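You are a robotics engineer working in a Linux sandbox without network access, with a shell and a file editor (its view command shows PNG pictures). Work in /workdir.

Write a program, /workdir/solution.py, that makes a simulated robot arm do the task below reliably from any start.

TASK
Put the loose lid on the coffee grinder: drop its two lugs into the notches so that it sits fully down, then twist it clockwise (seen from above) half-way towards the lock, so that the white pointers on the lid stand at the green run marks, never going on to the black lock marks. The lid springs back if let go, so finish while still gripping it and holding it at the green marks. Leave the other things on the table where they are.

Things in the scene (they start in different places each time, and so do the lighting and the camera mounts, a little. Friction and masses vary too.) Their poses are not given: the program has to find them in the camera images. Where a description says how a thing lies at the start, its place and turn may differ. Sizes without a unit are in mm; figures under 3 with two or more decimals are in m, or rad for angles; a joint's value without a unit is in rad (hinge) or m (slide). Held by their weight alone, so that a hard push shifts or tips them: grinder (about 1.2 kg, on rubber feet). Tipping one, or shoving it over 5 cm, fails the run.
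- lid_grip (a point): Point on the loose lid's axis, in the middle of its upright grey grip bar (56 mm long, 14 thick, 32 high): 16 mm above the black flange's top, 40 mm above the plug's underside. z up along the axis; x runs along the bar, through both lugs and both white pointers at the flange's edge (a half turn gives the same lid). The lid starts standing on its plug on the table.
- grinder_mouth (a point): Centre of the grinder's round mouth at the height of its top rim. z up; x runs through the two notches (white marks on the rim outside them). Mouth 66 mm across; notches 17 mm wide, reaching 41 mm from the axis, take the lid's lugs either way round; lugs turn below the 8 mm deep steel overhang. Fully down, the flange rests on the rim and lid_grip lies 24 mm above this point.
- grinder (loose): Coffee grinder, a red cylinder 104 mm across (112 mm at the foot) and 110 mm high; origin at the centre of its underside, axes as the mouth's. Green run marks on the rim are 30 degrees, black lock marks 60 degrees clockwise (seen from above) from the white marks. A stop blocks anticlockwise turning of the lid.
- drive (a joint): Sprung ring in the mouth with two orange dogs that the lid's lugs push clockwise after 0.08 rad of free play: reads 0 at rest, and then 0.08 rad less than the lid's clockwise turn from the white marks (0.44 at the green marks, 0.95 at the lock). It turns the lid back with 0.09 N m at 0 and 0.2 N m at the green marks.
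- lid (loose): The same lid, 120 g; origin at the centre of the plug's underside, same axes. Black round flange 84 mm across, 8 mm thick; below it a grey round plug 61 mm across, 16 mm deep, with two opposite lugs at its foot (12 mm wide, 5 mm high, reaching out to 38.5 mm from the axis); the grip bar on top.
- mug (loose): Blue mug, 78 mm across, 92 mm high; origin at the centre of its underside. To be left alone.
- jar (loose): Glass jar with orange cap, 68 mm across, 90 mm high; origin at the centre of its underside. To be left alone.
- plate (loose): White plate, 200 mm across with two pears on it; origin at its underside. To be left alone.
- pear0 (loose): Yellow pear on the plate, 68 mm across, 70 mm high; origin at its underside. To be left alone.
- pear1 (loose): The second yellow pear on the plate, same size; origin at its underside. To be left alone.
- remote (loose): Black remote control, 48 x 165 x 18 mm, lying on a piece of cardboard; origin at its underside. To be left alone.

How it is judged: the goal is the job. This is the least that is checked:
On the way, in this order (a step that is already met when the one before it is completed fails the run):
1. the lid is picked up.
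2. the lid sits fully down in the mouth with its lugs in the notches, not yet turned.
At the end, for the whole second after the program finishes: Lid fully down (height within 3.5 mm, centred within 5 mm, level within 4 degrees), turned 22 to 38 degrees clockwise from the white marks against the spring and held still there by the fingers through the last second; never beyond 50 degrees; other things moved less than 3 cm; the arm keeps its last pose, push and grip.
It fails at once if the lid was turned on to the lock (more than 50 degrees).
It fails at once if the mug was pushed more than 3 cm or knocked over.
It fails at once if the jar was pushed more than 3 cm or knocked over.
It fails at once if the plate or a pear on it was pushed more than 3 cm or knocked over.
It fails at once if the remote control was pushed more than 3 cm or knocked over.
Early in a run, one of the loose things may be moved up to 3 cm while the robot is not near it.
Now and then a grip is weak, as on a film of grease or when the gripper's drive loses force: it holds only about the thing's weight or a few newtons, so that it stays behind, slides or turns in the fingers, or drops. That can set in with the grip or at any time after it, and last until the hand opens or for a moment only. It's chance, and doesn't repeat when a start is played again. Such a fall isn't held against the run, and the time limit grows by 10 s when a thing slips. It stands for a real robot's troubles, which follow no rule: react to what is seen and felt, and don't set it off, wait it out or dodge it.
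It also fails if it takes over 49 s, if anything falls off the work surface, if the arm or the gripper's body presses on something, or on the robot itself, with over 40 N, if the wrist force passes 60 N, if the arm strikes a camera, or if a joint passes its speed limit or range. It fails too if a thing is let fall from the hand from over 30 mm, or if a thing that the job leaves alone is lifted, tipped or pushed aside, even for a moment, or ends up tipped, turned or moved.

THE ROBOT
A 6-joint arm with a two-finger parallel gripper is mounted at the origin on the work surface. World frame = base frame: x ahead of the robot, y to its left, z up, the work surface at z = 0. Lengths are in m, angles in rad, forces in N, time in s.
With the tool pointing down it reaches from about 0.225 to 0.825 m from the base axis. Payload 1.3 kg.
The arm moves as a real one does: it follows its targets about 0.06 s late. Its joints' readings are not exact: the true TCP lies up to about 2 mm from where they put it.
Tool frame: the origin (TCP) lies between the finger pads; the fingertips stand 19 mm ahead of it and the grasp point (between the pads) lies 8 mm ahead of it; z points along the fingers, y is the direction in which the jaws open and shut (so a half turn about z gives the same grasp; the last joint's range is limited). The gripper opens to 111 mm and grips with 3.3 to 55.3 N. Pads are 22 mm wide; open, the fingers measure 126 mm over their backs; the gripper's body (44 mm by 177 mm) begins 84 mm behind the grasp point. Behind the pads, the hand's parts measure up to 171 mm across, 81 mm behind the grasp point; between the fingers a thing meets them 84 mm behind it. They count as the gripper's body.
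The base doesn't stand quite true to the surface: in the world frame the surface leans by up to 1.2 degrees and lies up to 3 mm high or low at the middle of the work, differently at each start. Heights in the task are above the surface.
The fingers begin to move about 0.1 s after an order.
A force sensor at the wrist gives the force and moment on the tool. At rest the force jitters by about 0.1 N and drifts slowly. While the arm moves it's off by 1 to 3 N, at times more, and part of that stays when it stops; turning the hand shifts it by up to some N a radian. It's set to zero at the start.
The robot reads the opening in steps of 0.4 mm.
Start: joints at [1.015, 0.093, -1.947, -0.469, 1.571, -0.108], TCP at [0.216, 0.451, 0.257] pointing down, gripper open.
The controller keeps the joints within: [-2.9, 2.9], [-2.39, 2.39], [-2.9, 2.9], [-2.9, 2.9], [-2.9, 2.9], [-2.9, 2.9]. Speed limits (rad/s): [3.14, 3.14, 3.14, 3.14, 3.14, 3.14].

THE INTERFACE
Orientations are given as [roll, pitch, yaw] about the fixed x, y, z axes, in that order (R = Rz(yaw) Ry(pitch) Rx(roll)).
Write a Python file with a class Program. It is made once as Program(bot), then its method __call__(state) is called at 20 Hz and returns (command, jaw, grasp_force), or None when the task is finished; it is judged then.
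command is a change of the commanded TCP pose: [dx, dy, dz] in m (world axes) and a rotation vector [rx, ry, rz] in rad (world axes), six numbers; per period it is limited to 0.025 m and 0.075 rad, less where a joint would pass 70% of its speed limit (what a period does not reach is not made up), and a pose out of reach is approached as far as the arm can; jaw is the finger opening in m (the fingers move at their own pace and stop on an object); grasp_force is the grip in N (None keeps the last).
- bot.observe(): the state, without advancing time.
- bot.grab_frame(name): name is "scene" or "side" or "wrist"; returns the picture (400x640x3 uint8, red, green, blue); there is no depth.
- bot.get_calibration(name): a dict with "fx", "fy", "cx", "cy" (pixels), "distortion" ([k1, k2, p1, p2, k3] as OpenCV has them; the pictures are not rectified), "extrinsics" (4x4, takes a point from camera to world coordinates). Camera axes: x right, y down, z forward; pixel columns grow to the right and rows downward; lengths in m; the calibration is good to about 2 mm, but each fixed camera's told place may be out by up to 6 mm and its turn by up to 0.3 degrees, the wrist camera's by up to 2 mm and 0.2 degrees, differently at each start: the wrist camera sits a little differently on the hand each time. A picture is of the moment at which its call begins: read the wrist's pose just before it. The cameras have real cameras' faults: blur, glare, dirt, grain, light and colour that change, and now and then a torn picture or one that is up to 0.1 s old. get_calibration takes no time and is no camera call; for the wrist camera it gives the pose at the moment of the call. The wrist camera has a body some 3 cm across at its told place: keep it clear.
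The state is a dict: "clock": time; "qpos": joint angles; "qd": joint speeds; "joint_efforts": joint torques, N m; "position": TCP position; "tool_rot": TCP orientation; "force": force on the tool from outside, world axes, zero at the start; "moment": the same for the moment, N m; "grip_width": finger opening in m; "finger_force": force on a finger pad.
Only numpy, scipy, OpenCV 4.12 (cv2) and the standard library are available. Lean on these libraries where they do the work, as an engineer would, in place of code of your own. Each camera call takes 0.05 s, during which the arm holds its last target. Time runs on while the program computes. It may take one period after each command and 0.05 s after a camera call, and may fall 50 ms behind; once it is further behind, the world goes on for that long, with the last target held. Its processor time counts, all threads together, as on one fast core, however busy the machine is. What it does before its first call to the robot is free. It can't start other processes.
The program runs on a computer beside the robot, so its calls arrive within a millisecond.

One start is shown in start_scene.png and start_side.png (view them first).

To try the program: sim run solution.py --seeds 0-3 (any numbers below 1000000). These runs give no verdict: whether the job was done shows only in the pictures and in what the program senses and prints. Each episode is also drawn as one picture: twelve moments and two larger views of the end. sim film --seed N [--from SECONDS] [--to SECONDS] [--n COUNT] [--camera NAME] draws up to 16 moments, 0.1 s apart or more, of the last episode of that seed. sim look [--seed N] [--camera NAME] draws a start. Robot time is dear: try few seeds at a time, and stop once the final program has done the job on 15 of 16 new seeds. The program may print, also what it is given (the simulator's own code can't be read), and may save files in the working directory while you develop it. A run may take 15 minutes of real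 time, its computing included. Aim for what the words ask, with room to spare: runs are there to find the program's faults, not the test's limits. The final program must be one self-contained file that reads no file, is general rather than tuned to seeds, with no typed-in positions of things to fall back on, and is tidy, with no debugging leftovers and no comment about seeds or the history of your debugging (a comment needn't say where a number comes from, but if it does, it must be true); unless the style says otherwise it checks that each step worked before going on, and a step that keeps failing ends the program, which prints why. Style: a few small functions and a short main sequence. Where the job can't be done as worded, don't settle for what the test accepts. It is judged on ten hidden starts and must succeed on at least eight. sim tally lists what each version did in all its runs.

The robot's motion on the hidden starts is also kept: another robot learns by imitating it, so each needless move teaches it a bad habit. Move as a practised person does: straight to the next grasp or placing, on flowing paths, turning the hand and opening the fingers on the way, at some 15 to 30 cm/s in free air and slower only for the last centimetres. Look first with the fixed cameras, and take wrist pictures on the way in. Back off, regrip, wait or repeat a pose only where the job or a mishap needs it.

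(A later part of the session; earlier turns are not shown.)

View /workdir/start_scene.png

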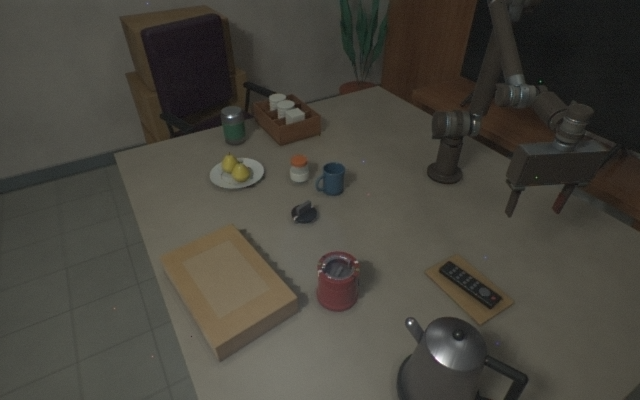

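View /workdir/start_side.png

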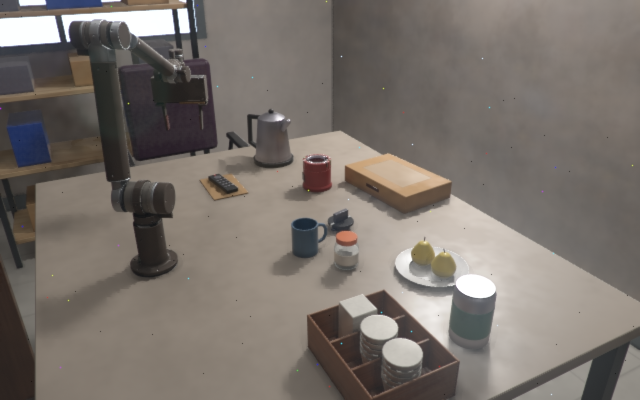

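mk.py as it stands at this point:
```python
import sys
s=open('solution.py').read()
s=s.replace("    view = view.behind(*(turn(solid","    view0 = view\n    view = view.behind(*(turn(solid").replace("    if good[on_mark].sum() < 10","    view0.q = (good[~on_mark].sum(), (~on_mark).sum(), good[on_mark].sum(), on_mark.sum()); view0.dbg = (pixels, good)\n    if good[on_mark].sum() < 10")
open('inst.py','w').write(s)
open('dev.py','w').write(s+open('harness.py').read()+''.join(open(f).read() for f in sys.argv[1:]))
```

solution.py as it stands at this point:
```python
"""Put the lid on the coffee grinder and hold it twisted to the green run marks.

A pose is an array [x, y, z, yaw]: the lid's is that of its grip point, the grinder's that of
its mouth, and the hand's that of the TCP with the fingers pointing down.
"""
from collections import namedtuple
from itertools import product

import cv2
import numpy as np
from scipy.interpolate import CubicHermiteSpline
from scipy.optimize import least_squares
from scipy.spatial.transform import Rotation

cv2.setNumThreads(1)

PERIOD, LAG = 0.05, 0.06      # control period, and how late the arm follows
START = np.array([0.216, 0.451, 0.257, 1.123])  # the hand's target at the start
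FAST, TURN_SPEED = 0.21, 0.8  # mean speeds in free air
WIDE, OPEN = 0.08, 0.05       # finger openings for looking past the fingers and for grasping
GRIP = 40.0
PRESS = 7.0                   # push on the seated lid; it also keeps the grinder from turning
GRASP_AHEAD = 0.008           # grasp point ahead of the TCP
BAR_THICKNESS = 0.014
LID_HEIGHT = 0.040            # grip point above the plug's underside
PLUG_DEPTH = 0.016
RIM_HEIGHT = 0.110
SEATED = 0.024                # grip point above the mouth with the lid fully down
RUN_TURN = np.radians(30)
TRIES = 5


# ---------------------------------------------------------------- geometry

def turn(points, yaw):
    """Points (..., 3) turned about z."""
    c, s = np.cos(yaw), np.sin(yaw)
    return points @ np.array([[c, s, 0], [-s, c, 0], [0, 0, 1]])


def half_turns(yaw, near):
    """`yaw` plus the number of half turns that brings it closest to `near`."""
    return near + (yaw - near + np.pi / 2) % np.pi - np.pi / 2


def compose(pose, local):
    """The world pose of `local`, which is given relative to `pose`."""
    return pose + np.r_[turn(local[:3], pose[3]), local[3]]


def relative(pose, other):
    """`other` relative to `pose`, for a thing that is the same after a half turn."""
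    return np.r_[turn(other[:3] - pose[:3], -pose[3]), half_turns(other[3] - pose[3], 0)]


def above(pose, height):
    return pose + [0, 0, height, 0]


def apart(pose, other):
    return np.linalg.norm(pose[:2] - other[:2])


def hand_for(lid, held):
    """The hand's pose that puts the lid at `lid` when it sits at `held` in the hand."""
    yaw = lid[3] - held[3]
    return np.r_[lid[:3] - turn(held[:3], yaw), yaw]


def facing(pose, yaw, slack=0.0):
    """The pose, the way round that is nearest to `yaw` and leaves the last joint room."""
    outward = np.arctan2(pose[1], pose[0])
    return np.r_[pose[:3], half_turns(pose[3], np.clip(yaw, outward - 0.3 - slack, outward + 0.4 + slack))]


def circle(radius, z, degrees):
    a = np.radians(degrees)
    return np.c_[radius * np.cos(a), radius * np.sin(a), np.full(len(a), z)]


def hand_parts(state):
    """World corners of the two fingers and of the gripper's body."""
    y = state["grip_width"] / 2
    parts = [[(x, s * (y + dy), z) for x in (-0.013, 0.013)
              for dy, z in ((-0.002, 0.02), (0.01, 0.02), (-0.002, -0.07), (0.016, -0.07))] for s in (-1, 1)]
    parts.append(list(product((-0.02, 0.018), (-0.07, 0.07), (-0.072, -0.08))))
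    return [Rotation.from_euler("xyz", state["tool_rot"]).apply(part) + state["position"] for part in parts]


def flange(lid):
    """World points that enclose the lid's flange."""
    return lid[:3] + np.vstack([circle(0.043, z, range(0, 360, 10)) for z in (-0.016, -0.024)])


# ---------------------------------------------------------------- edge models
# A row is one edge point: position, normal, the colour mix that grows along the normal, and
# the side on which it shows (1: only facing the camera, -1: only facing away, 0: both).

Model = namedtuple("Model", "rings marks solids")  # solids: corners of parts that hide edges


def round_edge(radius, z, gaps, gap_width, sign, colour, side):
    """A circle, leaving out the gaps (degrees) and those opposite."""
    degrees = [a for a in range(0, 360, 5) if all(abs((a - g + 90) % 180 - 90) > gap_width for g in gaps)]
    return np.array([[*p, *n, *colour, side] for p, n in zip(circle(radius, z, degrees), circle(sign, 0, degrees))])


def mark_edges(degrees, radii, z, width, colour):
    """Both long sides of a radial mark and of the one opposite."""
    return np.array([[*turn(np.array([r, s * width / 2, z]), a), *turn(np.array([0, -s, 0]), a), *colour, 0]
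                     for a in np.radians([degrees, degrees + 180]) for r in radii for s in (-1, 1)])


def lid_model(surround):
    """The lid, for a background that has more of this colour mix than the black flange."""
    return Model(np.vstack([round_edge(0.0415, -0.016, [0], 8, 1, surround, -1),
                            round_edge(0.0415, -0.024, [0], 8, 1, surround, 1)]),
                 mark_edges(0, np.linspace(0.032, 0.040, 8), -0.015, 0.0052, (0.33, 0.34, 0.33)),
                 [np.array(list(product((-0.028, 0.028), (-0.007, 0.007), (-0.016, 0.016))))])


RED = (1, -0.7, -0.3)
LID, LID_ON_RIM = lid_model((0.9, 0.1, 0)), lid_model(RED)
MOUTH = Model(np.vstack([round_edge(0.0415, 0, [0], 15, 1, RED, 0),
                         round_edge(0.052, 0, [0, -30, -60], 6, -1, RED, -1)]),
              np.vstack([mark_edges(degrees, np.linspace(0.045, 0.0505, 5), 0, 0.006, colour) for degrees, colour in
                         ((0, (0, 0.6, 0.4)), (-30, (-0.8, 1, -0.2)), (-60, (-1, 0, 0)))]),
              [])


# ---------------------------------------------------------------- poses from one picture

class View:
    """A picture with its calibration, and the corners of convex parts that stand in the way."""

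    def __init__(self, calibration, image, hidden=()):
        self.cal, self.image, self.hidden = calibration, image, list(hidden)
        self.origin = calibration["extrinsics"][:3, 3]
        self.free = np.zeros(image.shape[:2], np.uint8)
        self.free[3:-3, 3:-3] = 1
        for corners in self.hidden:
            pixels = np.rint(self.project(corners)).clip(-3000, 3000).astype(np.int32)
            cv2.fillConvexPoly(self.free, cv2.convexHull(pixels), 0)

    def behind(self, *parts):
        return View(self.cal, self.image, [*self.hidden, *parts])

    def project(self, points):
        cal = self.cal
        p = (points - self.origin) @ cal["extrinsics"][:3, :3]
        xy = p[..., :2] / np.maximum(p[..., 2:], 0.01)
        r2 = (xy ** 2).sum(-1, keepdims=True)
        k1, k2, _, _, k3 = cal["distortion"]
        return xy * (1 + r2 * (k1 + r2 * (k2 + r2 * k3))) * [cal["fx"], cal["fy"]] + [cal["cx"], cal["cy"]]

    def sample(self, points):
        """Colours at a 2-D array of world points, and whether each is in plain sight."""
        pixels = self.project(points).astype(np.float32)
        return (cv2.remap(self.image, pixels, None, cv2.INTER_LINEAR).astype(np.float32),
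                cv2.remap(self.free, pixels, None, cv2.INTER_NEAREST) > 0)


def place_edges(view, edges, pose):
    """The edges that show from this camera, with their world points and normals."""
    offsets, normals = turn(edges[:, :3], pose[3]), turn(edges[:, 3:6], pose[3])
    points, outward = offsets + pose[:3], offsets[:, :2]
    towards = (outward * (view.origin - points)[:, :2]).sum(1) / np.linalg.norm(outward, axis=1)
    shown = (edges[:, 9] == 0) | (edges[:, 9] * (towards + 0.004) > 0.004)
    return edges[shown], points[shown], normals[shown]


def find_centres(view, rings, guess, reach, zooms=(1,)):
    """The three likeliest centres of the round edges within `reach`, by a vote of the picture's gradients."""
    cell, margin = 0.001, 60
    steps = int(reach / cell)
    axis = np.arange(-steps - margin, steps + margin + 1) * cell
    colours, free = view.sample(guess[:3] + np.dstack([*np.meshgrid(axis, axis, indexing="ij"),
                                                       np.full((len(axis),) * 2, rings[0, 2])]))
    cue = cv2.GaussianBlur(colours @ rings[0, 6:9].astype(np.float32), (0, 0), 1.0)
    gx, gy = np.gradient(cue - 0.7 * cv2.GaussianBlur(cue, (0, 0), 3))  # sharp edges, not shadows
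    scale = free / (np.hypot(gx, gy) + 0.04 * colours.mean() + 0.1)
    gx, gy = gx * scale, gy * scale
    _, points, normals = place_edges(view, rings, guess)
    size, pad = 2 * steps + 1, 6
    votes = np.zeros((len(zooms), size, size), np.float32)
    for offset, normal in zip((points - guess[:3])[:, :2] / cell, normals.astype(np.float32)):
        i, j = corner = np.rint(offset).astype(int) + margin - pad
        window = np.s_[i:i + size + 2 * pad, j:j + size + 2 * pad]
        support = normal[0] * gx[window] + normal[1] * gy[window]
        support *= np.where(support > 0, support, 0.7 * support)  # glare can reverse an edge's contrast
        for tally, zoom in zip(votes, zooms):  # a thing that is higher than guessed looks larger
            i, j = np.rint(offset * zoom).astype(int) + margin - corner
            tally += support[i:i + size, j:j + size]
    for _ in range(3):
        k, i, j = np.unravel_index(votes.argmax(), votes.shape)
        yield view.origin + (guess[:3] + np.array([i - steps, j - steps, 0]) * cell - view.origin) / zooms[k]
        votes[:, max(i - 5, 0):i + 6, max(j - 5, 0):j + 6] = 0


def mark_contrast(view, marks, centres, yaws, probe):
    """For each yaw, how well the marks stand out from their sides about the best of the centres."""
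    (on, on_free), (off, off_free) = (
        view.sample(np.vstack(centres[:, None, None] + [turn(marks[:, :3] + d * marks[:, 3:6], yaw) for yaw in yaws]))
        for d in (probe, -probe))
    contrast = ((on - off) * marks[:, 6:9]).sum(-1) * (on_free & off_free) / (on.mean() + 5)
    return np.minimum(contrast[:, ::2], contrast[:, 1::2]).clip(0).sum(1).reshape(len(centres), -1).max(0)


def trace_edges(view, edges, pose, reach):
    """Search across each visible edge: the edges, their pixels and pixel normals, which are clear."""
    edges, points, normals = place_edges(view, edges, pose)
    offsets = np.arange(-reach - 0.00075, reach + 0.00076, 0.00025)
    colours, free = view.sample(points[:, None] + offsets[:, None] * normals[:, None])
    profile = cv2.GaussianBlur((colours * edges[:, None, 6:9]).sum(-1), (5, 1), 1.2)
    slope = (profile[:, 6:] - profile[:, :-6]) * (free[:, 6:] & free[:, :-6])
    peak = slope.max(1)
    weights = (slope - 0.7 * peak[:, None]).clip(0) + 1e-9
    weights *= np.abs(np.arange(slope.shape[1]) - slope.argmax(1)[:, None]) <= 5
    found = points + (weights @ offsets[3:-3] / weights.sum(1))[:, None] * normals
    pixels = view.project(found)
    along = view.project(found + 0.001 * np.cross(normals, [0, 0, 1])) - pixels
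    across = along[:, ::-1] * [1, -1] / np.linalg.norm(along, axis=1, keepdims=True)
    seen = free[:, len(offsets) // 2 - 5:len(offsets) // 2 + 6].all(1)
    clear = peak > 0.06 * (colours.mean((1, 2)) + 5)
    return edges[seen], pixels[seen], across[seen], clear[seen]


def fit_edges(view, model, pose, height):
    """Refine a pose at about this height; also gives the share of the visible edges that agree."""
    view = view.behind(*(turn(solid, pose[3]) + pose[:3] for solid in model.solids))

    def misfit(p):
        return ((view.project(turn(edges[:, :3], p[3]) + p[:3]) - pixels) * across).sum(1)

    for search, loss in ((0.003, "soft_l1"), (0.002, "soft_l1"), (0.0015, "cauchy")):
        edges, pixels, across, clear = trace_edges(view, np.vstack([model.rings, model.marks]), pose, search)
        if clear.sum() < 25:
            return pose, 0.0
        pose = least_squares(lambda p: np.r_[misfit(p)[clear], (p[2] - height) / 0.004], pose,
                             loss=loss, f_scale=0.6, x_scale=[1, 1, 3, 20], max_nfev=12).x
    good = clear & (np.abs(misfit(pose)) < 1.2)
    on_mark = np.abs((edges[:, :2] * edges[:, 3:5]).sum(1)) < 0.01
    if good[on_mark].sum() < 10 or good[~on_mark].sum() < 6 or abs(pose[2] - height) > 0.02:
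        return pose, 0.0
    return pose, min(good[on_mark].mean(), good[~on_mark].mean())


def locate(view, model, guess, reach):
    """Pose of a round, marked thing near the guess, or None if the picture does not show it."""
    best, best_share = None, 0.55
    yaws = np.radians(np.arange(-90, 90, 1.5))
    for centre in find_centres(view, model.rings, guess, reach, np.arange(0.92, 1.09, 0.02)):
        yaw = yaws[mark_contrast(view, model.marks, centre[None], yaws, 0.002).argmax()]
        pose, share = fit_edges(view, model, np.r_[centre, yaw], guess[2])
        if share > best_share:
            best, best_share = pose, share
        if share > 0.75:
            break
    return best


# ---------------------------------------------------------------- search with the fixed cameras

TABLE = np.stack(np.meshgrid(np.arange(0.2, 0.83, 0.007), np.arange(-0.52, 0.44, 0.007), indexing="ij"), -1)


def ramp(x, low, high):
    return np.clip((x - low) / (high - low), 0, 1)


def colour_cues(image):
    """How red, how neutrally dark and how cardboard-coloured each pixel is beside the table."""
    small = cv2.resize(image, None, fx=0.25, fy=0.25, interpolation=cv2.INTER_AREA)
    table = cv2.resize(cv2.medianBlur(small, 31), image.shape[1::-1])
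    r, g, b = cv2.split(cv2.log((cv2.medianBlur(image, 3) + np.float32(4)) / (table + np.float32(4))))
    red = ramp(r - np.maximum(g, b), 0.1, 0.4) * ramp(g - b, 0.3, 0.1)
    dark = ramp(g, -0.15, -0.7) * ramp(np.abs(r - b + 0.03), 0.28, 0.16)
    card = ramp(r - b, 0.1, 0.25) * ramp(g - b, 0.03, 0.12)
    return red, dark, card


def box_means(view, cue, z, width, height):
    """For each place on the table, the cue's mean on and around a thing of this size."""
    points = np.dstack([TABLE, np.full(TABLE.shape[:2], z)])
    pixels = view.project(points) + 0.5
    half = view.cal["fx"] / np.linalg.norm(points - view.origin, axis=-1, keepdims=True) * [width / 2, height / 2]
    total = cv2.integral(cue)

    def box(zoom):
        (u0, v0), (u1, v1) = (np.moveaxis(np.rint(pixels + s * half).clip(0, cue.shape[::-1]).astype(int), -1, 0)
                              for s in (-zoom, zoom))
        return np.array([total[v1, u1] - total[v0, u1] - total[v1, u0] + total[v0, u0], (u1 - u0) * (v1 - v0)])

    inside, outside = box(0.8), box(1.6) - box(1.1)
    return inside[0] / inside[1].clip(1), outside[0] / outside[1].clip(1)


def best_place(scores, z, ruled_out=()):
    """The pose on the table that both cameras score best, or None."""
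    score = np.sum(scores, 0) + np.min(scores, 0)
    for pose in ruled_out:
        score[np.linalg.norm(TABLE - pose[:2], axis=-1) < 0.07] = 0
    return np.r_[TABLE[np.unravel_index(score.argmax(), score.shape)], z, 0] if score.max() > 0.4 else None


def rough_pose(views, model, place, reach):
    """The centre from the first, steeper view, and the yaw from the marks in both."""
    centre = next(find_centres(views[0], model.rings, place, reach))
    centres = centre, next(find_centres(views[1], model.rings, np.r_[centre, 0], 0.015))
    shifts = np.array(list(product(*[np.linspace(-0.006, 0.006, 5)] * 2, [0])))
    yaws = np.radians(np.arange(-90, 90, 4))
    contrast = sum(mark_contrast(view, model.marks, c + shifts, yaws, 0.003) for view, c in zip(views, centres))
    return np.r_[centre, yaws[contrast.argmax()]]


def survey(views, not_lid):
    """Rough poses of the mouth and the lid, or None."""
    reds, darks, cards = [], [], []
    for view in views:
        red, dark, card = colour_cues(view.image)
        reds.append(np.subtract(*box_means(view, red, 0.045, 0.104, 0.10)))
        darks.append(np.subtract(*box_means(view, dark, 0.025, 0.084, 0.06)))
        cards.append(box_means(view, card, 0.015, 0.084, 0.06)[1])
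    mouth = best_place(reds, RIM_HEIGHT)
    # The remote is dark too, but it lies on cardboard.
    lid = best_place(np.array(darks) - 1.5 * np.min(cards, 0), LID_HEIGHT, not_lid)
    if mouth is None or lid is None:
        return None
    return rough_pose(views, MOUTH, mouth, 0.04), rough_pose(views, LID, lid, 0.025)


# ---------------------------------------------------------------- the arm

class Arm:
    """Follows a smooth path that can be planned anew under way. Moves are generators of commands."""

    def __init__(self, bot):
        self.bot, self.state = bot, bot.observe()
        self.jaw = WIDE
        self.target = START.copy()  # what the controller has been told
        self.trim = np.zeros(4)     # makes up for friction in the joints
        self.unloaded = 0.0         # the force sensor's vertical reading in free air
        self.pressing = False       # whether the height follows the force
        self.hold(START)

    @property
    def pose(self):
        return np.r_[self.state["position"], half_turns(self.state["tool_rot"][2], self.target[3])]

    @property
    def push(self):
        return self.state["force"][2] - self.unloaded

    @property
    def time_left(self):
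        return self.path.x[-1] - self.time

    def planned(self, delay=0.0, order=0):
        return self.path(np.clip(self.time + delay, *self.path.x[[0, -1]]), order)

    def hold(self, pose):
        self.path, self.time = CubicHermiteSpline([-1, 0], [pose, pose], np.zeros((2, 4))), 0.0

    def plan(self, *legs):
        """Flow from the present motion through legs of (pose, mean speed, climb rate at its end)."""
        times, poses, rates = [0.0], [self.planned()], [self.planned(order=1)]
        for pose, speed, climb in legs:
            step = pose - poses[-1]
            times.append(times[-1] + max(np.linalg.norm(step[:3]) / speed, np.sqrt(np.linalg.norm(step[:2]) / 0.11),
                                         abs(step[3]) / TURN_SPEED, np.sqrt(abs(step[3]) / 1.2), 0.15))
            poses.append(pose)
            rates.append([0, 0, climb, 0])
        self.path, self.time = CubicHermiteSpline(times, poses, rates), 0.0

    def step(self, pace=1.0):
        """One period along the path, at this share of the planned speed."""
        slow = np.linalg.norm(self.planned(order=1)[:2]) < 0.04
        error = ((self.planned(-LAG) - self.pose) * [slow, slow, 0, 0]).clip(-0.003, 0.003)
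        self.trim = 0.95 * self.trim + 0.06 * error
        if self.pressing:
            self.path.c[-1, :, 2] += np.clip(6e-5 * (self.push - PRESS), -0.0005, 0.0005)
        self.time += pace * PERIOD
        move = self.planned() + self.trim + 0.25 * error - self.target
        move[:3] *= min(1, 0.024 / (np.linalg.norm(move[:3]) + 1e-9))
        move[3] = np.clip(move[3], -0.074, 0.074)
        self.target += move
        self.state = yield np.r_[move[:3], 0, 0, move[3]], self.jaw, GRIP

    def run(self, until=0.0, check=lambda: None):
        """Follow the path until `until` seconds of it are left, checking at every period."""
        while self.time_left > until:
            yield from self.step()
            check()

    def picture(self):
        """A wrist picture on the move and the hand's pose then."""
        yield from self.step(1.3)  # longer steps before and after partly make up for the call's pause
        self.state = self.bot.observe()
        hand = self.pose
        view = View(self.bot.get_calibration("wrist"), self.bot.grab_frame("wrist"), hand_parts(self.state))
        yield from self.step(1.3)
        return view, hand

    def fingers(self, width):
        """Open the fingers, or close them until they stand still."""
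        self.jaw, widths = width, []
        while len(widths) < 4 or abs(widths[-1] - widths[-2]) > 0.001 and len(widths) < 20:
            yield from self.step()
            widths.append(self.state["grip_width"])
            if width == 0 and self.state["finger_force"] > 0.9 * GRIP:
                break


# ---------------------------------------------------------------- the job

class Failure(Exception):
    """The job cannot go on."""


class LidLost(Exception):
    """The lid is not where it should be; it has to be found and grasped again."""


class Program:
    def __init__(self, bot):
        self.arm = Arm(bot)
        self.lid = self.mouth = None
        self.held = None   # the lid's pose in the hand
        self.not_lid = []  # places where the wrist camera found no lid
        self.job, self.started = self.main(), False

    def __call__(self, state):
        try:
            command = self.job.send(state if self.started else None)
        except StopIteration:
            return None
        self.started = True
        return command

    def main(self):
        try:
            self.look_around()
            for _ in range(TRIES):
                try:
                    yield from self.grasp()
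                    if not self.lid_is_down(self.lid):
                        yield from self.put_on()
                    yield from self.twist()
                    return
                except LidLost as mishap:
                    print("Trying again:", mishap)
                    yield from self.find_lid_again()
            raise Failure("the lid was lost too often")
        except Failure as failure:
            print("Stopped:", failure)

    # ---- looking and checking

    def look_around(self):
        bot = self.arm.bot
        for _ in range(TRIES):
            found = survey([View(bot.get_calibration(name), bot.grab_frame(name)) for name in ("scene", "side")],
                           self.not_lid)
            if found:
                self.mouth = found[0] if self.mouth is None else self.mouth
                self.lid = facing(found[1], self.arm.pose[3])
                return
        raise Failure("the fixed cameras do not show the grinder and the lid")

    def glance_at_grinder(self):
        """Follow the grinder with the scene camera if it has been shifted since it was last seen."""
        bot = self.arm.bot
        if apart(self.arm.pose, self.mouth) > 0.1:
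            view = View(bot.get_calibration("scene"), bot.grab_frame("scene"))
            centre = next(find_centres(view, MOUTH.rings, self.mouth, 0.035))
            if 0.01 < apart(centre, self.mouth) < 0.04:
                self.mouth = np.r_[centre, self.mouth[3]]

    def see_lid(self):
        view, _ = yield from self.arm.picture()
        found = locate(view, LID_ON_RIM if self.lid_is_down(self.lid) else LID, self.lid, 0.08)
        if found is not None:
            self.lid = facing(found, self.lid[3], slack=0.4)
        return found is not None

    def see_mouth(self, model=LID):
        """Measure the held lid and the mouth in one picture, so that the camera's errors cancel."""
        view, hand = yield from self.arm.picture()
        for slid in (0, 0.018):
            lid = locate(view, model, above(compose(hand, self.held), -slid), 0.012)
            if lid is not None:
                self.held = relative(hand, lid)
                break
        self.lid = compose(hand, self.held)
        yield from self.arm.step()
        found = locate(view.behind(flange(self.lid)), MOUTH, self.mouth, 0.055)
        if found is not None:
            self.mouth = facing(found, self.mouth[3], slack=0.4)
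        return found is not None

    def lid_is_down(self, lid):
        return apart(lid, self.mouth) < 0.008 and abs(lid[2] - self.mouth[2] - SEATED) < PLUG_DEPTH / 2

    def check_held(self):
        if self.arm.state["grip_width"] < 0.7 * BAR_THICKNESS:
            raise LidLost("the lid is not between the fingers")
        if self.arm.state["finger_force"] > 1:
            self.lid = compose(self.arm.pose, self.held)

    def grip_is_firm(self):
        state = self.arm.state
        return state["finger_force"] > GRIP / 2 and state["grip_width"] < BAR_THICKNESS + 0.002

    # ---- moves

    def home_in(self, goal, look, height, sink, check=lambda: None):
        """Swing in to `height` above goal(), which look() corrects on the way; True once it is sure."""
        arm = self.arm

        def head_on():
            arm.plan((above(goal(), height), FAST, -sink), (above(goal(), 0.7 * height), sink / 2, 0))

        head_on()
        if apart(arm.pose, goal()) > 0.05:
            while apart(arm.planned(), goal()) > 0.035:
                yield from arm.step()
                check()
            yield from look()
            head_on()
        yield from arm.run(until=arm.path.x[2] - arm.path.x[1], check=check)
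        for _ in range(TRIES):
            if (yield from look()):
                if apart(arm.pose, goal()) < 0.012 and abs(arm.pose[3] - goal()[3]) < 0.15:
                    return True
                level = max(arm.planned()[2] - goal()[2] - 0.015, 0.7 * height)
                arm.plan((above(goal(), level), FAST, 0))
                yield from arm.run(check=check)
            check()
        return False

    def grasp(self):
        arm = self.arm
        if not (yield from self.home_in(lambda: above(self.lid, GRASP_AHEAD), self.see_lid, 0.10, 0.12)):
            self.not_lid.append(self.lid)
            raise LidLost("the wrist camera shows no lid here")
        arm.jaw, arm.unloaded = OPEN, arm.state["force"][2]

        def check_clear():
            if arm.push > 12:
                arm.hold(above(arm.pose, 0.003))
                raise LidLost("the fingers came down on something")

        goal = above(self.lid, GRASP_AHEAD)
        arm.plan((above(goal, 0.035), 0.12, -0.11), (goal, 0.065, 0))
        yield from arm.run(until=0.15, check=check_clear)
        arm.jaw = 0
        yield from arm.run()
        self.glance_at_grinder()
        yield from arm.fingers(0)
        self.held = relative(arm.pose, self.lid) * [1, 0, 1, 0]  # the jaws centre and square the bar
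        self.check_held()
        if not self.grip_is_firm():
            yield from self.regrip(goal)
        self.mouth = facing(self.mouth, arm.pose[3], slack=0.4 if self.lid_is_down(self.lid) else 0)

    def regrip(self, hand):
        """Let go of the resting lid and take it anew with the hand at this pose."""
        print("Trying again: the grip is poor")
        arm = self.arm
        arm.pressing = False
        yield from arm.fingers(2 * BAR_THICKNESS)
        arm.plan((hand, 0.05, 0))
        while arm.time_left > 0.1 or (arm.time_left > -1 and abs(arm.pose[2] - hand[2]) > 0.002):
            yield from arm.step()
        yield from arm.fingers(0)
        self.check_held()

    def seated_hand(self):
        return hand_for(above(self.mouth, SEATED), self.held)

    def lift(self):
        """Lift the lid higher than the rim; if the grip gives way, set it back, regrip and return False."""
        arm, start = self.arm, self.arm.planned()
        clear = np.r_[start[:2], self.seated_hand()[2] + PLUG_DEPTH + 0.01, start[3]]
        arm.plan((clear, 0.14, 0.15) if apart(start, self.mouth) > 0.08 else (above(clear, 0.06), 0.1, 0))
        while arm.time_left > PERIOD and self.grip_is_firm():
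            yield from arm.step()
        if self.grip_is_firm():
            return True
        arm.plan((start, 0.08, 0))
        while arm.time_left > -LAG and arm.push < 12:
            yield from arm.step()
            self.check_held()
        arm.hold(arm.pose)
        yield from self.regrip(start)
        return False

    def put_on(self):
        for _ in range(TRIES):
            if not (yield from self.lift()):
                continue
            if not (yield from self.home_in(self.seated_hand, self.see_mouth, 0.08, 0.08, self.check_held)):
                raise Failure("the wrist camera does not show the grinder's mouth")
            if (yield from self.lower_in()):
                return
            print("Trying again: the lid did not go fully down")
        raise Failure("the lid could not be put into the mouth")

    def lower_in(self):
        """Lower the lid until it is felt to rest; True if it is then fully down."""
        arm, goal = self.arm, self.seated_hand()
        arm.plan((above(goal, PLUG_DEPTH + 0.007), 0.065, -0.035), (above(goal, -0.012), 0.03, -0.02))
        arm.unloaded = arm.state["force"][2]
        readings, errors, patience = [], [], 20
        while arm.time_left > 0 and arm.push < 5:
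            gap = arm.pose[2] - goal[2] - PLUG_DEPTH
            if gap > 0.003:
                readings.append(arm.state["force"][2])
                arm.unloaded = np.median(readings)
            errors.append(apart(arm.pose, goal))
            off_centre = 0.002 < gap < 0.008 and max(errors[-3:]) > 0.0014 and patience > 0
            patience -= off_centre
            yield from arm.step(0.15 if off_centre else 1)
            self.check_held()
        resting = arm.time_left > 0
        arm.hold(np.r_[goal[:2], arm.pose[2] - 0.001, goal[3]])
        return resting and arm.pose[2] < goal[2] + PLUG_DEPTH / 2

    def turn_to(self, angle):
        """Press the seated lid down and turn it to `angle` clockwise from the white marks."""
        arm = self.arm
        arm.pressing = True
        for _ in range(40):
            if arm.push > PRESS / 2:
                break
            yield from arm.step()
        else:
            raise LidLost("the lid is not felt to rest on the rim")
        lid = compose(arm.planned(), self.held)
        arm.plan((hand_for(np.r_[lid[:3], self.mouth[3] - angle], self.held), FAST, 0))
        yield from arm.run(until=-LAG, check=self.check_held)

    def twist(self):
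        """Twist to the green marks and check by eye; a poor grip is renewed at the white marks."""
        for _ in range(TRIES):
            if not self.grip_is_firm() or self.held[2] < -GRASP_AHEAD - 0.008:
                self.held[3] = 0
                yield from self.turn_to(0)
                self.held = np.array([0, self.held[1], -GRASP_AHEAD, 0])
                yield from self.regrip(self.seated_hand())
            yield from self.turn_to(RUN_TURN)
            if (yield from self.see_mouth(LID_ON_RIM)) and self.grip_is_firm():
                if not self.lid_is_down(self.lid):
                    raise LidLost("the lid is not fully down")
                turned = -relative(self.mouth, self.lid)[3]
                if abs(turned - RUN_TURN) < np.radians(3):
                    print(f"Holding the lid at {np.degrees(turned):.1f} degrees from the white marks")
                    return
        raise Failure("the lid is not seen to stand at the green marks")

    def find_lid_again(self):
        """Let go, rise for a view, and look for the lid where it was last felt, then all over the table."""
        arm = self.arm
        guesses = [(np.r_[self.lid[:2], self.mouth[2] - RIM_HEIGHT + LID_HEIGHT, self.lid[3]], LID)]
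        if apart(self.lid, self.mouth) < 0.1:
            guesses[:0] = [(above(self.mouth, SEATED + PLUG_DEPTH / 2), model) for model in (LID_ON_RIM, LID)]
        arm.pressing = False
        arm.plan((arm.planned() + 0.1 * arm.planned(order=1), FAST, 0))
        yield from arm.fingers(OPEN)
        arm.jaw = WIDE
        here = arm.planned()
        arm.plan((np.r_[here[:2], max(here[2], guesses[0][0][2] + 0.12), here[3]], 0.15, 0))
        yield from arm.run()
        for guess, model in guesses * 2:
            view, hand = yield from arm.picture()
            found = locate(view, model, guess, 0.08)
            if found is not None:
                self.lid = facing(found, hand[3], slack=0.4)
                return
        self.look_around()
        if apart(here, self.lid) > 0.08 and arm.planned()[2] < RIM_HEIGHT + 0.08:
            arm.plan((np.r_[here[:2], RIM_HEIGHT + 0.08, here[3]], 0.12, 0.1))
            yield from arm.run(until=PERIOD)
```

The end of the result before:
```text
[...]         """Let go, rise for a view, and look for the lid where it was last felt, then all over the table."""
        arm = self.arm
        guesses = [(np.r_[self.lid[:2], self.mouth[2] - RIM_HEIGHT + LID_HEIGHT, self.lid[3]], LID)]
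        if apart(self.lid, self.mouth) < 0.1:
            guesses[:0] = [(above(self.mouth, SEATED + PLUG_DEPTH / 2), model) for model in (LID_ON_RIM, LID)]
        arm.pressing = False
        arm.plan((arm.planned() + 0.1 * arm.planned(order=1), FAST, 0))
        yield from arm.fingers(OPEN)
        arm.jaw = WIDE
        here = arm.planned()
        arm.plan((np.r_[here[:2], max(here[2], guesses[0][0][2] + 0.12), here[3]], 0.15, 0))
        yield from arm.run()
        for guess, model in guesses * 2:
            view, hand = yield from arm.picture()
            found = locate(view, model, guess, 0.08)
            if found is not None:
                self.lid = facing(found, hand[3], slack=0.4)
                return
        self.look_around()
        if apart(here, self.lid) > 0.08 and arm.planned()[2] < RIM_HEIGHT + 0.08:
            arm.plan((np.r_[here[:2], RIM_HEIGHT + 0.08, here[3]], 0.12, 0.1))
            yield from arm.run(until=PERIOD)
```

```bash
cd /workdir; python3 - <<'E'
s=open('solution.py').read()
def rep(a,b):
    global s
    assert s.count(a)==1,a
    s=s.replace(a,b)
rep('''True once it is sure."""
        arm = self.arm
''','''False if nothing was seen."""
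        arm, seen = self.arm, False
''')
rep('''            yield from look()
            head_on()''','''            seen = yield from look()
            head_on()''')
rep('''            if (yield from look()):
                if apart''','''            if (yield from look()):
                seen = True
                if apart''')
rep('''            check()
        return False
''','''            check()
        return seen
''')
rep('''"""Swing in to `height` above goal(), which look() corrects on the way; False if nothing was seen."""''','''"""Swing in to `height` above goal(), which look() corrects on the way; False if it saw nothing."""''')
rep('''"""Open the fingers, or close them until they stand still."""''','''"""Move the fingers and wait until they grip or stand still."""''')
rep("while len(widths) < 4 or abs(widths[-1] - widths[-2]) > 0.001 and len(widths) < 20:","while len(widths) < 4 or (abs(widths[-1] - widths[-2]) > 0.001 and len(widths) < 20):")
open('solution.py','w').write(s)
E
cat > f2.py <<'E'
_F=dict(n=0);_call=Program.__call__
def _c(s,st):
    if _F['n']==5: st=dict(st,grip_width=0.0)
    return _call(s,st)
Program.__call__=_c
def FAULT(s,st,c):
    cmd,jaw,f=c;h=s.arm.pose
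    if _F['n'] or (s.held is not None and apart(h,s.mouth)<.01 and h[2]<s.mouth[2]+H):
        _F['n']+=1
        if _F['n']==1: print('INJECT',st['clock'])
        if _F['n']<6: jaw=.04
    return cmd,jaw,f
E
for a in "0.055 30" "0.105 31"; do set -- $a; echo "H=$1" > k.py; python3 mk.py f2.py k.py; cp dev.py dev_drop.py; sim run dev_drop.py --seeds $2; done
```

```text
seed 30: ran (17.2 s)
  peaks (forces smoothed over 0.04 s; joint_speed as a share of its limit): {'wrist_N': 7.86, 'joint_speed': 0.4}
  printed:
    2.70 lid [ 413.7 -103.9   35.8   22.3] [58 61 18 18] hand [404.3 -82.7 181.5  23. ] held None
    3.25 lid [ 414.  -103.9   35.7   22.4] [59 62 16 16] hand [ 412.7 -105.7  137.    22.2] held None
    6.85 lid [467.3 164.6 228.6   7. ] [42 43 16 16] hand [469.2 181.6 234.3   7.1] held [-0.1  0.  -9.  -0. ]
    6.90 mouth [474.2 196.1 104.7   5.7] [52 53 39 40] hand [472.5 187.9 233.5   6.7] held [-1.3 -0.9 -9.1 -0.2]
    7.25 lid [477.8 195.6 211.1   5.6] [40 41 16 16] hand [476.8 192.8 211.7   5.5] held [-1.3 -0.9 -9.1 -0.2]
    7.30 mouth [473.6 196.2 105.4   5.5] [18 18 20 20] hand [479.1 191.4 210.7   5.5] held [-0.9 -1.1 -9.3 -0.3]
    INJECT 8.1
    Trying again: the lid is not between the fingers
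    9.55 lidr [474.8 197.2 130.3   5. ] [59 61 16 16] hand [473.8 197.5 252.8   5.9] held [-0.9 -1.1 -9.3 -0.3]
    9.85 lidr [474.8 197.2 130.1   5.1] [59 62 16 16] hand [475.1 197.3 234.8   5.1] held [-0.9 -1.1 -9.3 -0.3]
    12.15 lidr [475.8 196.7 128.7  -4.2] [34 38 16 16] hand [475.5 196.9 133.  -24.2] held [-0.2  0.  -9.1 -0. ]
    12.20 mouth [473.4 196.9 105.    5.6] [27 28 26 26] hand [475.6 196.9 133.  -24.2] held [ 0.6 -0.  -4.3 19.7]
    Trying again: the grip is poor
    15.85 lidr [474.5 196.4 128.9 -24. ] [38 41 16 16] hand [476.1 196.6 136.9 -23.6] held [ 0. -0. -8.  0.]
    15.90 mouth [473.4 196.8 104.8   5.7] [32 32 30 30] hand [476.1 196.6 136.9 -23.6] held [-1.4 -0.8 -7.9 -0.4]
    Holding the lid at 29.7 degrees from the white marks
    d/r_1799216252968.pkl
seed 30 drawn, picture: /workdir/pics/film_62_30.png
1 run
seed 31: ran (13.9 s)
  peaks (forces smoothed over 0.04 s; joint_speed as a share of its limit): {'wrist_N': 9.11, 'joint_speed': 0.36}
  printed:
    3.70 lid [ 523.7 -298.2   37.4  -28.4] [58 64 24 24] hand [ 512.  -279.4  187.9  -23.8] held None
    4.25 lid [ 523.9 -297.9   37.7  -28.3] [51 61 16 16] hand [ 525.2 -297.5  134.3  -28.3] held None
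    7.95 lid [603.2  22.2 236.   -4.2] [40 43 16 16] hand [606.2  38.  239.9  -3.1] held [-0.5  0.  -9.1 -0. ]
    8.00 mouth [616.6  57.4 110.9  -2.6] [55 57 44 44] hand [609.8  37.4 238.6  -2.9] held [-0.3 -2.4 -8.5 -0.1]
    8.55 lid [620.4  59.4 217.1  -2.5] [41 42 16 16] hand [619.   55.4 218.   -2.7] held [-0.3 -2.4 -8.5 -0.1]
    8.60 mouth [618.1  53.9 111.8  -2.7] [15 16 27 27] hand [619.1  54.6 215.4  -2.7] held [-0.  -2.3 -8.8 -0.2]
    INJECT 8.6
    Trying again: the lid is not between the fingers
    9.85 lidr [617.5  57.6 139.7  -4.4] [47 61 16 16] hand [617.   54.6 256.5  -2.8] held [-0.  -2.3 -8.8 -0.2]
    10.20 lidr [616.7  57.8 138.1  -4.5] [49 62 17 17] hand [617.5  58.7 242.3  -4.3] held [-0.  -2.3 -8.8 -0.2]
    12.55 lidr [615.3  57.6 136.1 -32.4] [34 42 16 16] hand [617.7  58.5 146.9 -32. ] held [-0.5  0.  -9.1 -0. ]
    12.60 mouth [615.5  57.7 112.6  -2.6] [31 31 29 30] hand [617.7  58.5 146.9 -32. ] held [ -1.5  -2.  -10.8  -0.4]
    Holding the lid at 29.7 degrees from the white marks
    d/r_1799216277616.pkl
seed 31 drawn, picture: /workdir/pics/film_63_31.png
1 run
```

```bash
cd /workdir; python3 - <<'E'
s=open('solution.py').read()
a=s.index("        for _ in range(TRIES):\n            if (yield from look()):");b=s.index("    def grasp(self)")
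s=s[:a]+'''        for _ in range(TRIES):
            before = goal()
            if (yield from look()):
                seen = True
                if apart(arm.pose, goal()) > 0.012 or abs(arm.pose[3] - goal()[3]) > 0.15:
                    level = max(arm.planned()[2] - goal()[2] - 0.015, 0.7 * height)
                    arm.plan((above(goal(), level), FAST, 0))
                    yield from arm.run(check=check)
                elif apart(before, goal()) < 0.0025:  # two pictures must agree, as one may be late
                    break
            check()
        return seen

'''+s[b:]
open('solution.py','w').write(s)
E
sim run solution.py --seeds 200-207 | grep -v printed
```

```text
seed 200: ran (12.67 s, 0.07 s of it while the program computed)
  peaks (forces smoothed over 0.04 s; joint_speed as a share of its limit): {'wrist_N': 10.41, 'joint_speed': 0.37}
    Holding the lid at 28.7 degrees from the white marks
seed 201: ran (11.82 s, 0.07 s of it while the program computed)
  peaks (forces smoothed over 0.04 s; joint_speed as a share of its limit): {'wrist_N': 7.98, 'joint_speed': 0.37}
    Holding the lid at 30.1 degrees from the white marks
seed 202: ran (11.71 s, 0.11 s of it while the program computed)
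  peaks (forces smoothed over 0.04 s; joint_speed as a share of its limit): {'wrist_N': 7.26, 'joint_speed': 0.37}
    Holding the lid at 29.2 degrees from the white marks
seed 203: ran (12.01 s, 0.06 s of it while the program computed)
  peaks (forces smoothed over 0.04 s; joint_speed as a share of its limit): {'wrist_N': 6.66, 'joint_speed': 0.37}
    Holding the lid at 29.2 degrees from the white marks
seed 204: ran (12.35 s)
  peaks (forces smoothed over 0.04 s; joint_speed as a share of its limit): {'wrist_N': 9.33, 'joint_speed': 0.37}
    Holding the lid at 28.4 degrees from the white marks
seed 205: ran (12.5 s)
  peaks (forces smoothed over 0.04 s; joint_speed as a share of its limit): {'wrist_N': 10.58, 'joint_speed': 0.54}
    Trying again: the grip is poor
    Holding the lid at 29.0 degrees from the white marks
seed 206: ran (11.25 s)
  peaks (forces smoothed over 0.04 s; joint_speed as a share of its limit): {'wrist_N': 10.95, 'joint_speed': 0.48}
    Holding the lid at 29.2 degrees from the white marks
seed 207: ran (11.22 s, 0.07 s of it while the program computed)
  peaks (forces smoothed over 0.04 s; joint_speed as a share of its limit): {'wrist_N': 7.99, 'joint_speed': 0.37}
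    Holding the lid at 28.9 degrees from the white marks
seed 200 drawn, picture: /workdir/pics/film_71_200.png
seed 201 drawn, picture: /workdir/pics/film_71_201.png
seed 202 drawn, picture: /workdir/pics/film_71_202.png
seed 203 drawn, picture: /workdir/pics/film_71_203.png
seed 204 drawn, picture: /workdir/pics/film_71_204.png
seed 205 drawn, picture: /workdir/pics/film_71_205.png
seed 206 drawn, picture: /workdir/pics/film_71_206.png
seed 207 drawn, picture: /workdir/pics/film_71_207.png
8 run
```

```bash
cd /workdir; sim run solution.py --seeds 208-215 | grep -v -e printed -e drawn; python3 - <<'E'
import cv2,glob,numpy as np
F=[sorted(glob.glob(f'pics/film_*_{s}.png'))[-1] for s in range(200,216)];o=[];p=[]
for f in F:
    a=cv2.imread(f);w=a[790:1090,180:480].copy();cv2.putText(w,f[-7:-4],(5,20),0,.7,(0,255,255),2);o.append(w)
    p.append(np.hstack([a[30:190,40:260],a[480:640,940:1160]]))
cv2.imwrite('m.png',np.vstack([np.hstack(o[i:i+4]) for i in range(0,16,4)]))
cv2.imwrite('m2.png',cv2.resize(np.vstack([np.hstack(p[i:i+3 if i<15 else 16]+([p[0]*0]*2 if i==15 else [])) for i in range(0,16,3)]),None,fx=1.45,fy=1.45))
E
```

View /workdir/m.png

View /workdir/m2.png

```text
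seed 208: ran (13.25 s)
  peaks (forces smoothed over 0.04 s; joint_speed as a share of its limit): {'wrist_N': 8.17, 'joint_speed': 0.37}
    Holding the lid at 29.3 degrees from the white marks
seed 209: ran (11.4 s)
  peaks (forces smoothed over 0.04 s; joint_speed as a share of its limit): {'wrist_N': 9.99, 'joint_speed': 0.44}
    Holding the lid at 28.9 degrees from the white marks
seed 210: ran (12.92 s, 0.07 s of it while the program computed)
  peaks (forces smoothed over 0.04 s; joint_speed as a share of its limit): {'wrist_N': 6.2, 'joint_speed': 0.37}
    Holding the lid at 28.4 degrees from the white marks
seed 211: ran (10.81 s, 0.06 s of it while the program computed)
  peaks (forces smoothed over 0.04 s; joint_speed as a share of its limit): {'wrist_N': 7.85, 'joint_speed': 0.37}
    Holding the lid at 29.3 degrees from the white marks
seed 212: ran (11.35 s)
  peaks (forces smoothed over 0.04 s; joint_speed as a share of its limit): {'wrist_N': 6.53, 'joint_speed': 0.37}
    Holding the lid at 29.5 degrees from the white marks
seed 213: ran (13.55 s, 0.05 s of it while the program computed)
  peaks (forces smoothed over 0.04 s; joint_speed as a share of its limit): {'wrist_N': 7.91, 'joint_speed': 0.37}
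    Holding the lid at 29.1 degrees from the white marks
seed 214: ran (10.8 s)
  peaks (forces smoothed over 0.04 s; joint_speed as a share of its limit): {'wrist_N': 6.65, 'joint_speed': 0.37}
    Holding the lid at 28.5 degrees from the white marks
seed 215: ran (13.5 s)
  peaks (forces smoothed over 0.04 s; joint_speed as a share of its limit): {'wrist_N': 9.22, 'joint_speed': 0.37}
    Holding the lid at 29.0 degrees from the white marks
8 run
```

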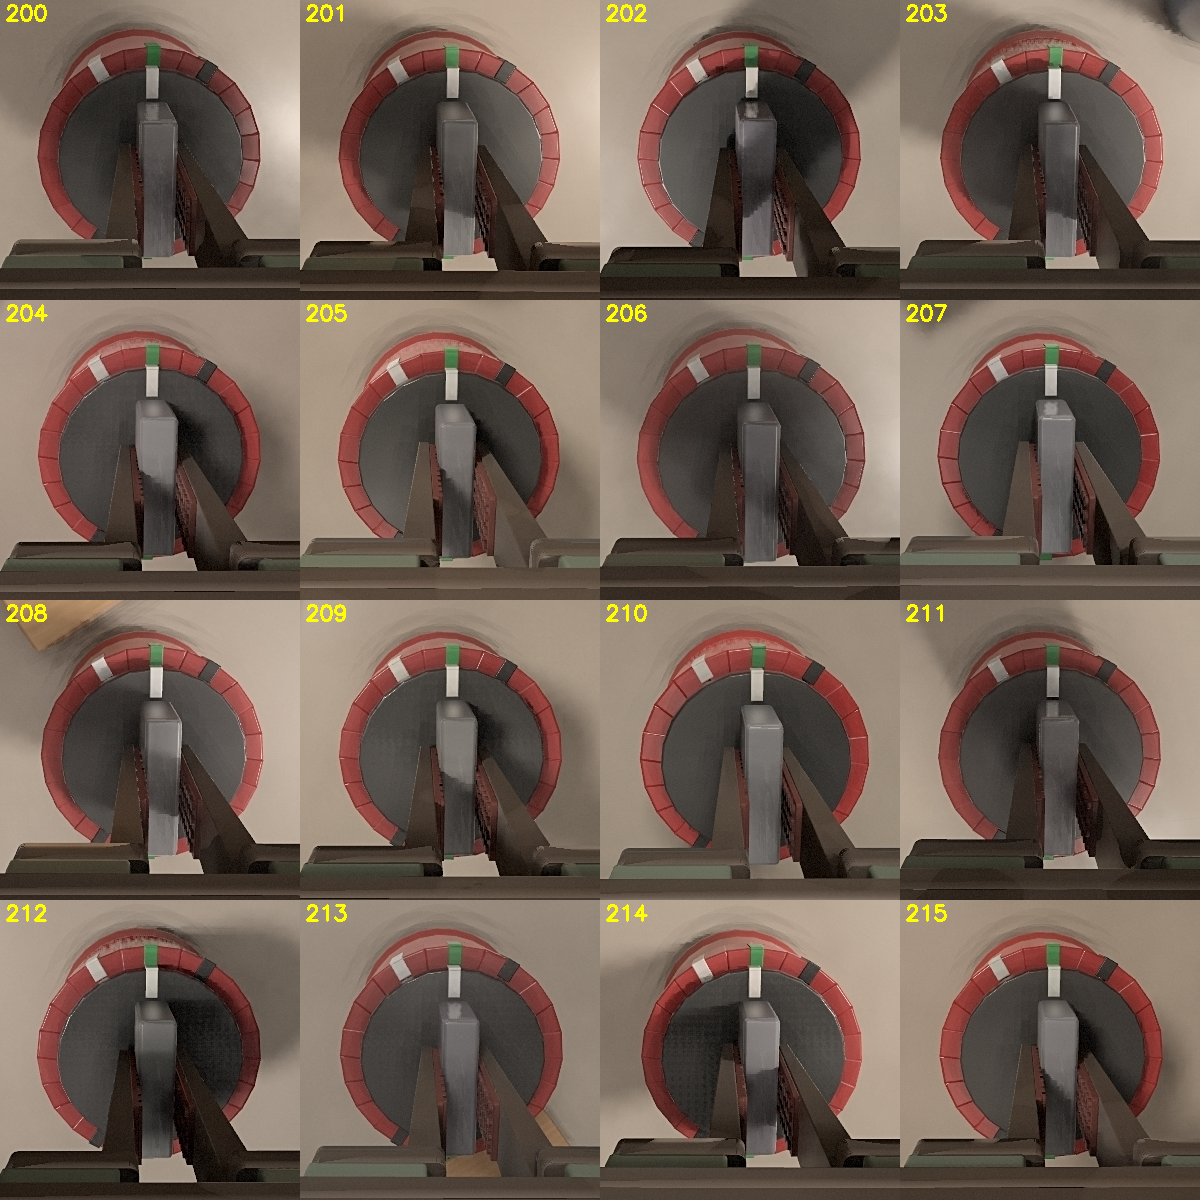

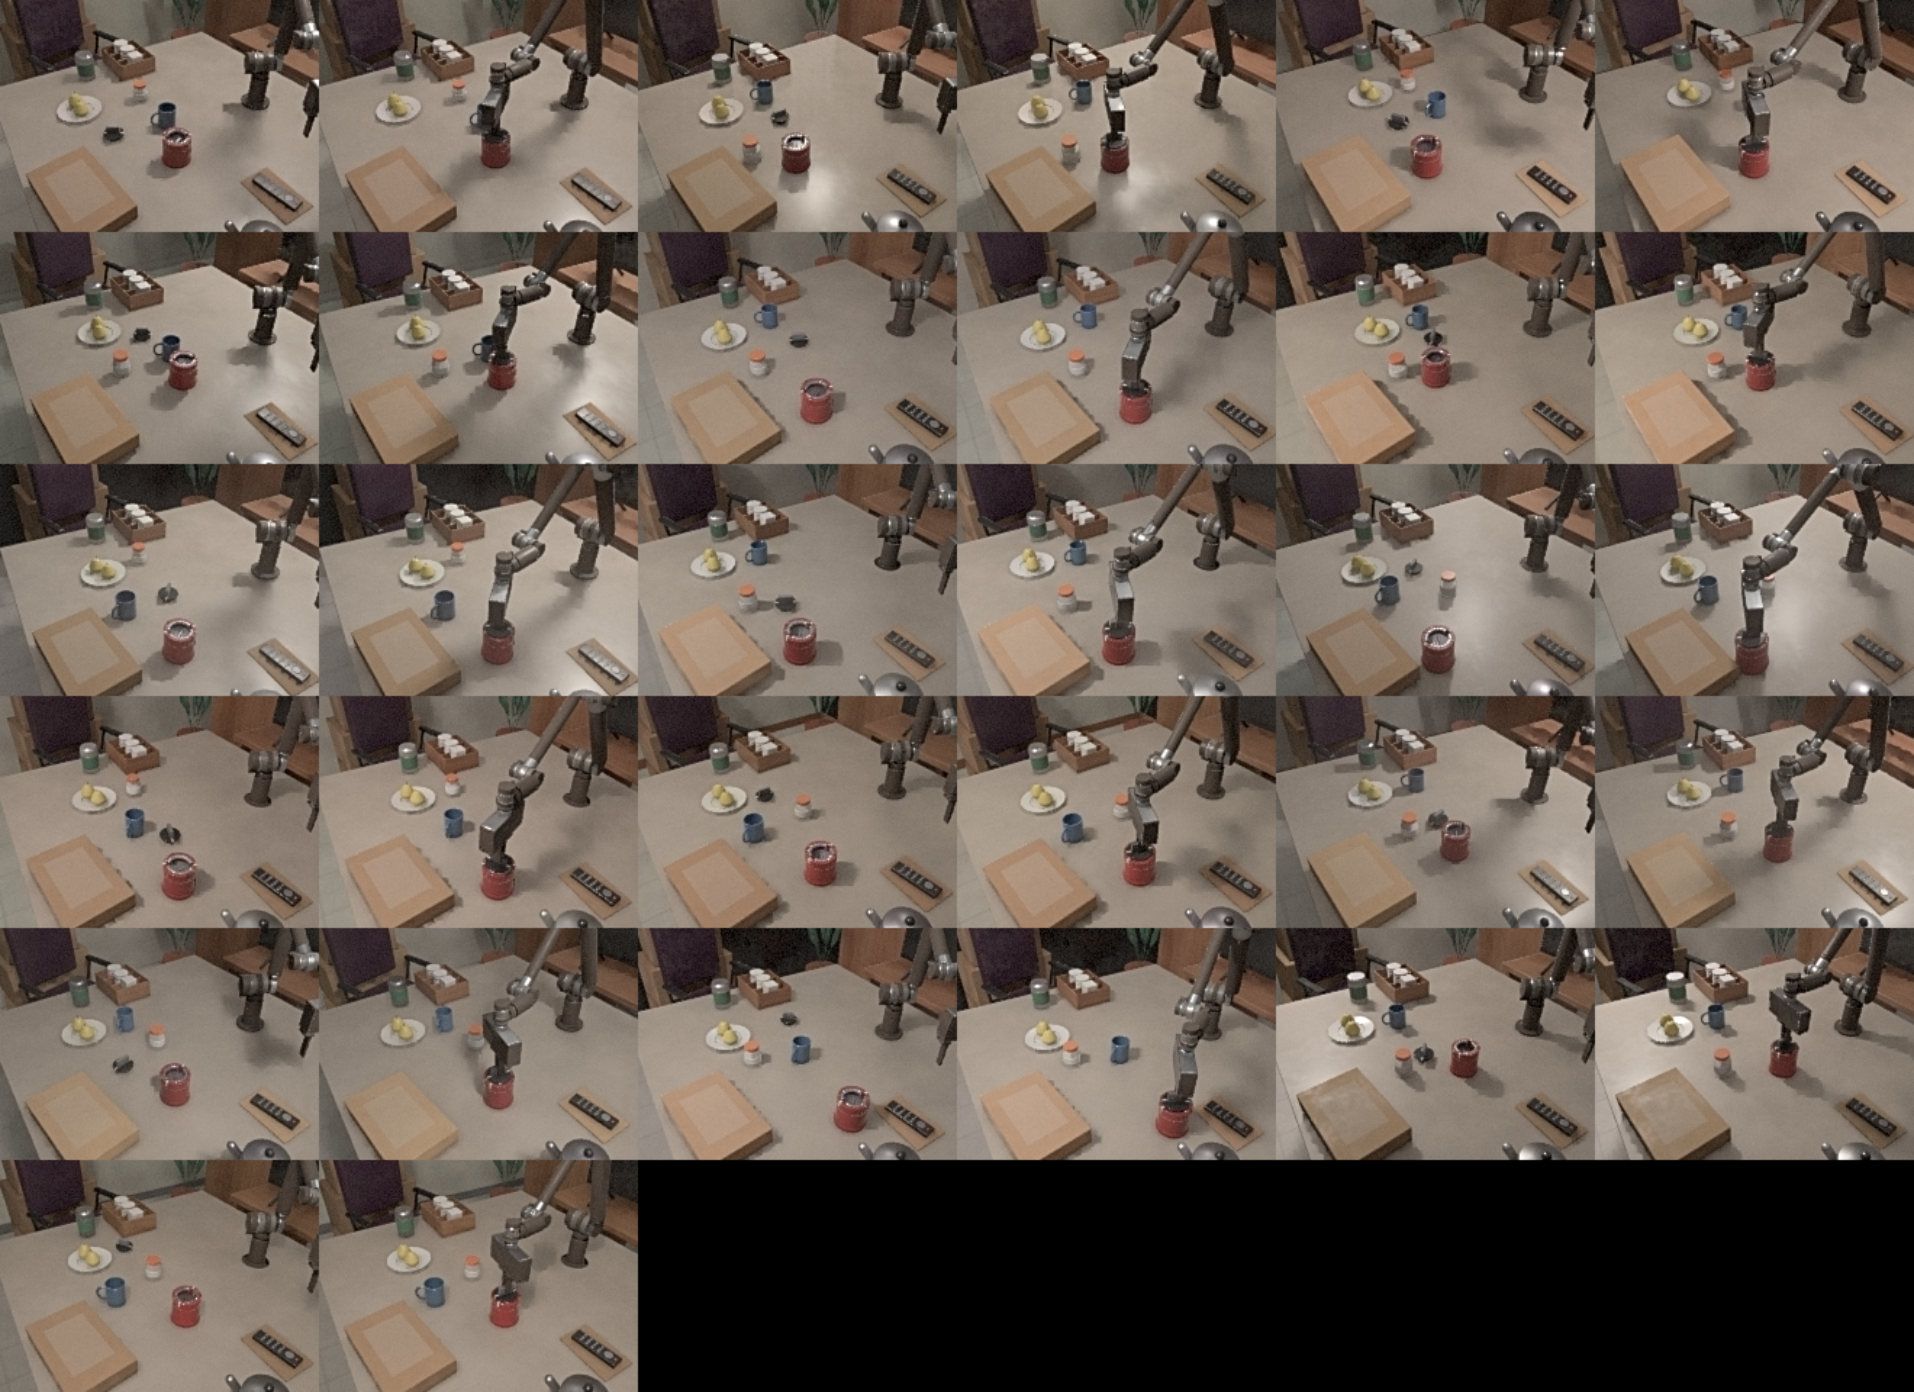

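```bash
cd /workdir; sed -n 1,32p solution.py; grep -nE "seed|open\(|pickle|dbg|view0" solution.py; wc -l solution.py; sim tally; mkdir -p dev_files; mv a.py b.py c*.py cmp.py dev*.py ex.py f?.py harness.py idn.py inst*.py k.py mk.py mot.py off.py pl.py probe.py q.py show.py tr.py vis.py m*.png *.pkl *.npy d dev_files/ 2>/dev/null; ls
```

```text
"""Put the lid on the coffee grinder and hold it twisted to the green run marks.

A pose is an array [x, y, z, yaw]: the lid's is that of its grip point, the grinder's that of
its mouth, and the hand's that of the TCP with the fingers pointing down.
"""
from collections import namedtuple
from itertools import product

import cv2
import numpy as np
from scipy.interpolate import CubicHermiteSpline
from scipy.optimize import least_squares
from scipy.spatial.transform import Rotation

cv2.setNumThreads(1)

PERIOD, LAG = 0.05, 0.06      # control period, and how late the arm follows
START = np.array([0.216, 0.451, 0.257, 1.123])  # the hand's target at the start
FAST, TURN_SPEED = 0.21, 0.8  # mean speeds in free air
WIDE, OPEN = 0.08, 0.05       # finger openings for looking past the fingers and for grasping
GRIP = 40.0
PRESS = 7.0                   # push on the seated lid; it also keeps the grinder from turning
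GRASP_AHEAD = 0.008           # grasp point ahead of the TCP
BAR_THICKNESS = 0.014
LID_HEIGHT = 0.040            # grip point above the plug's underside
PLUG_DEPTH = 0.016
RIM_HEIGHT = 0.110
SEATED = 0.024                # grip point above the mouth with the lid fully down
RUN_TURN = np.radians(30)
TRIES = 5


686 solution.py
versions 1-6: 38 runs
version 7, dev_behind.py: 1 runs, on seeds 20; peak wrist force 7 N, highest fall 0 mm, largest shift of a thing to be left alone 0 mm
version 8, dev_transit.py: 1 runs, on seeds 21; peak wrist force 11 N, highest fall 128 mm, largest shift of a thing to be left alone 0 mm
version 9, dev_over.py: 1 runs, on seeds 22; peak wrist force 7 N, highest fall 18 mm, largest shift of a thing to be left alone 0 mm
version 10, dev_twist.py: 1 runs, on seeds 23; peak wrist force 4 N, highest fall 0 mm, largest shift of a thing to be left alone 0 mm
version 11, dev_over.py: 1 runs, on seeds 22; peak wrist force 6 N, highest fall 18 mm, largest shift of a thing to be left alone 0 mm
version 12, dev_over.py: 1 runs, on seeds 24; peak wrist force 10 N, highest fall 6 mm, largest shift of a thing to be left alone 0 mm
version 13, dev_twist.py: 1 runs, on seeds 23; peak wrist force 12 N, highest fall 0 mm, largest shift of a thing to be left alone 0 mm
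version 14, dev.py: 8 runs, on seeds 100-107; peak wrist force 10 N, highest fall 0 mm, largest shift of a thing to be left alone 0 mm
version 15, dev.py: 8 runs, on seeds 101-102,108-113; peak wrist force 12 N, highest fall 0 mm, largest shift of a thing to be left alone 0 mm
version 16, dev_drop.py: 1 runs, on seeds 30; peak wrist force 8 N, highest fall 6 mm, largest shift of a thing to be left alone 0 mm
version 17, dev_drop.py: 1 runs, on seeds 31; peak wrist force 9 N, highest fall 34 mm, largest shift of a thing to be left alone 0 mm
version 18, solution.py as it stands: 16 runs, on seeds 200-215; peak wrist force 11 N, highest fall 0 mm, largest shift of a thing to be left alone 0 mm
dev_files
pics
solution.py
start_scene.png
start_side.png
```

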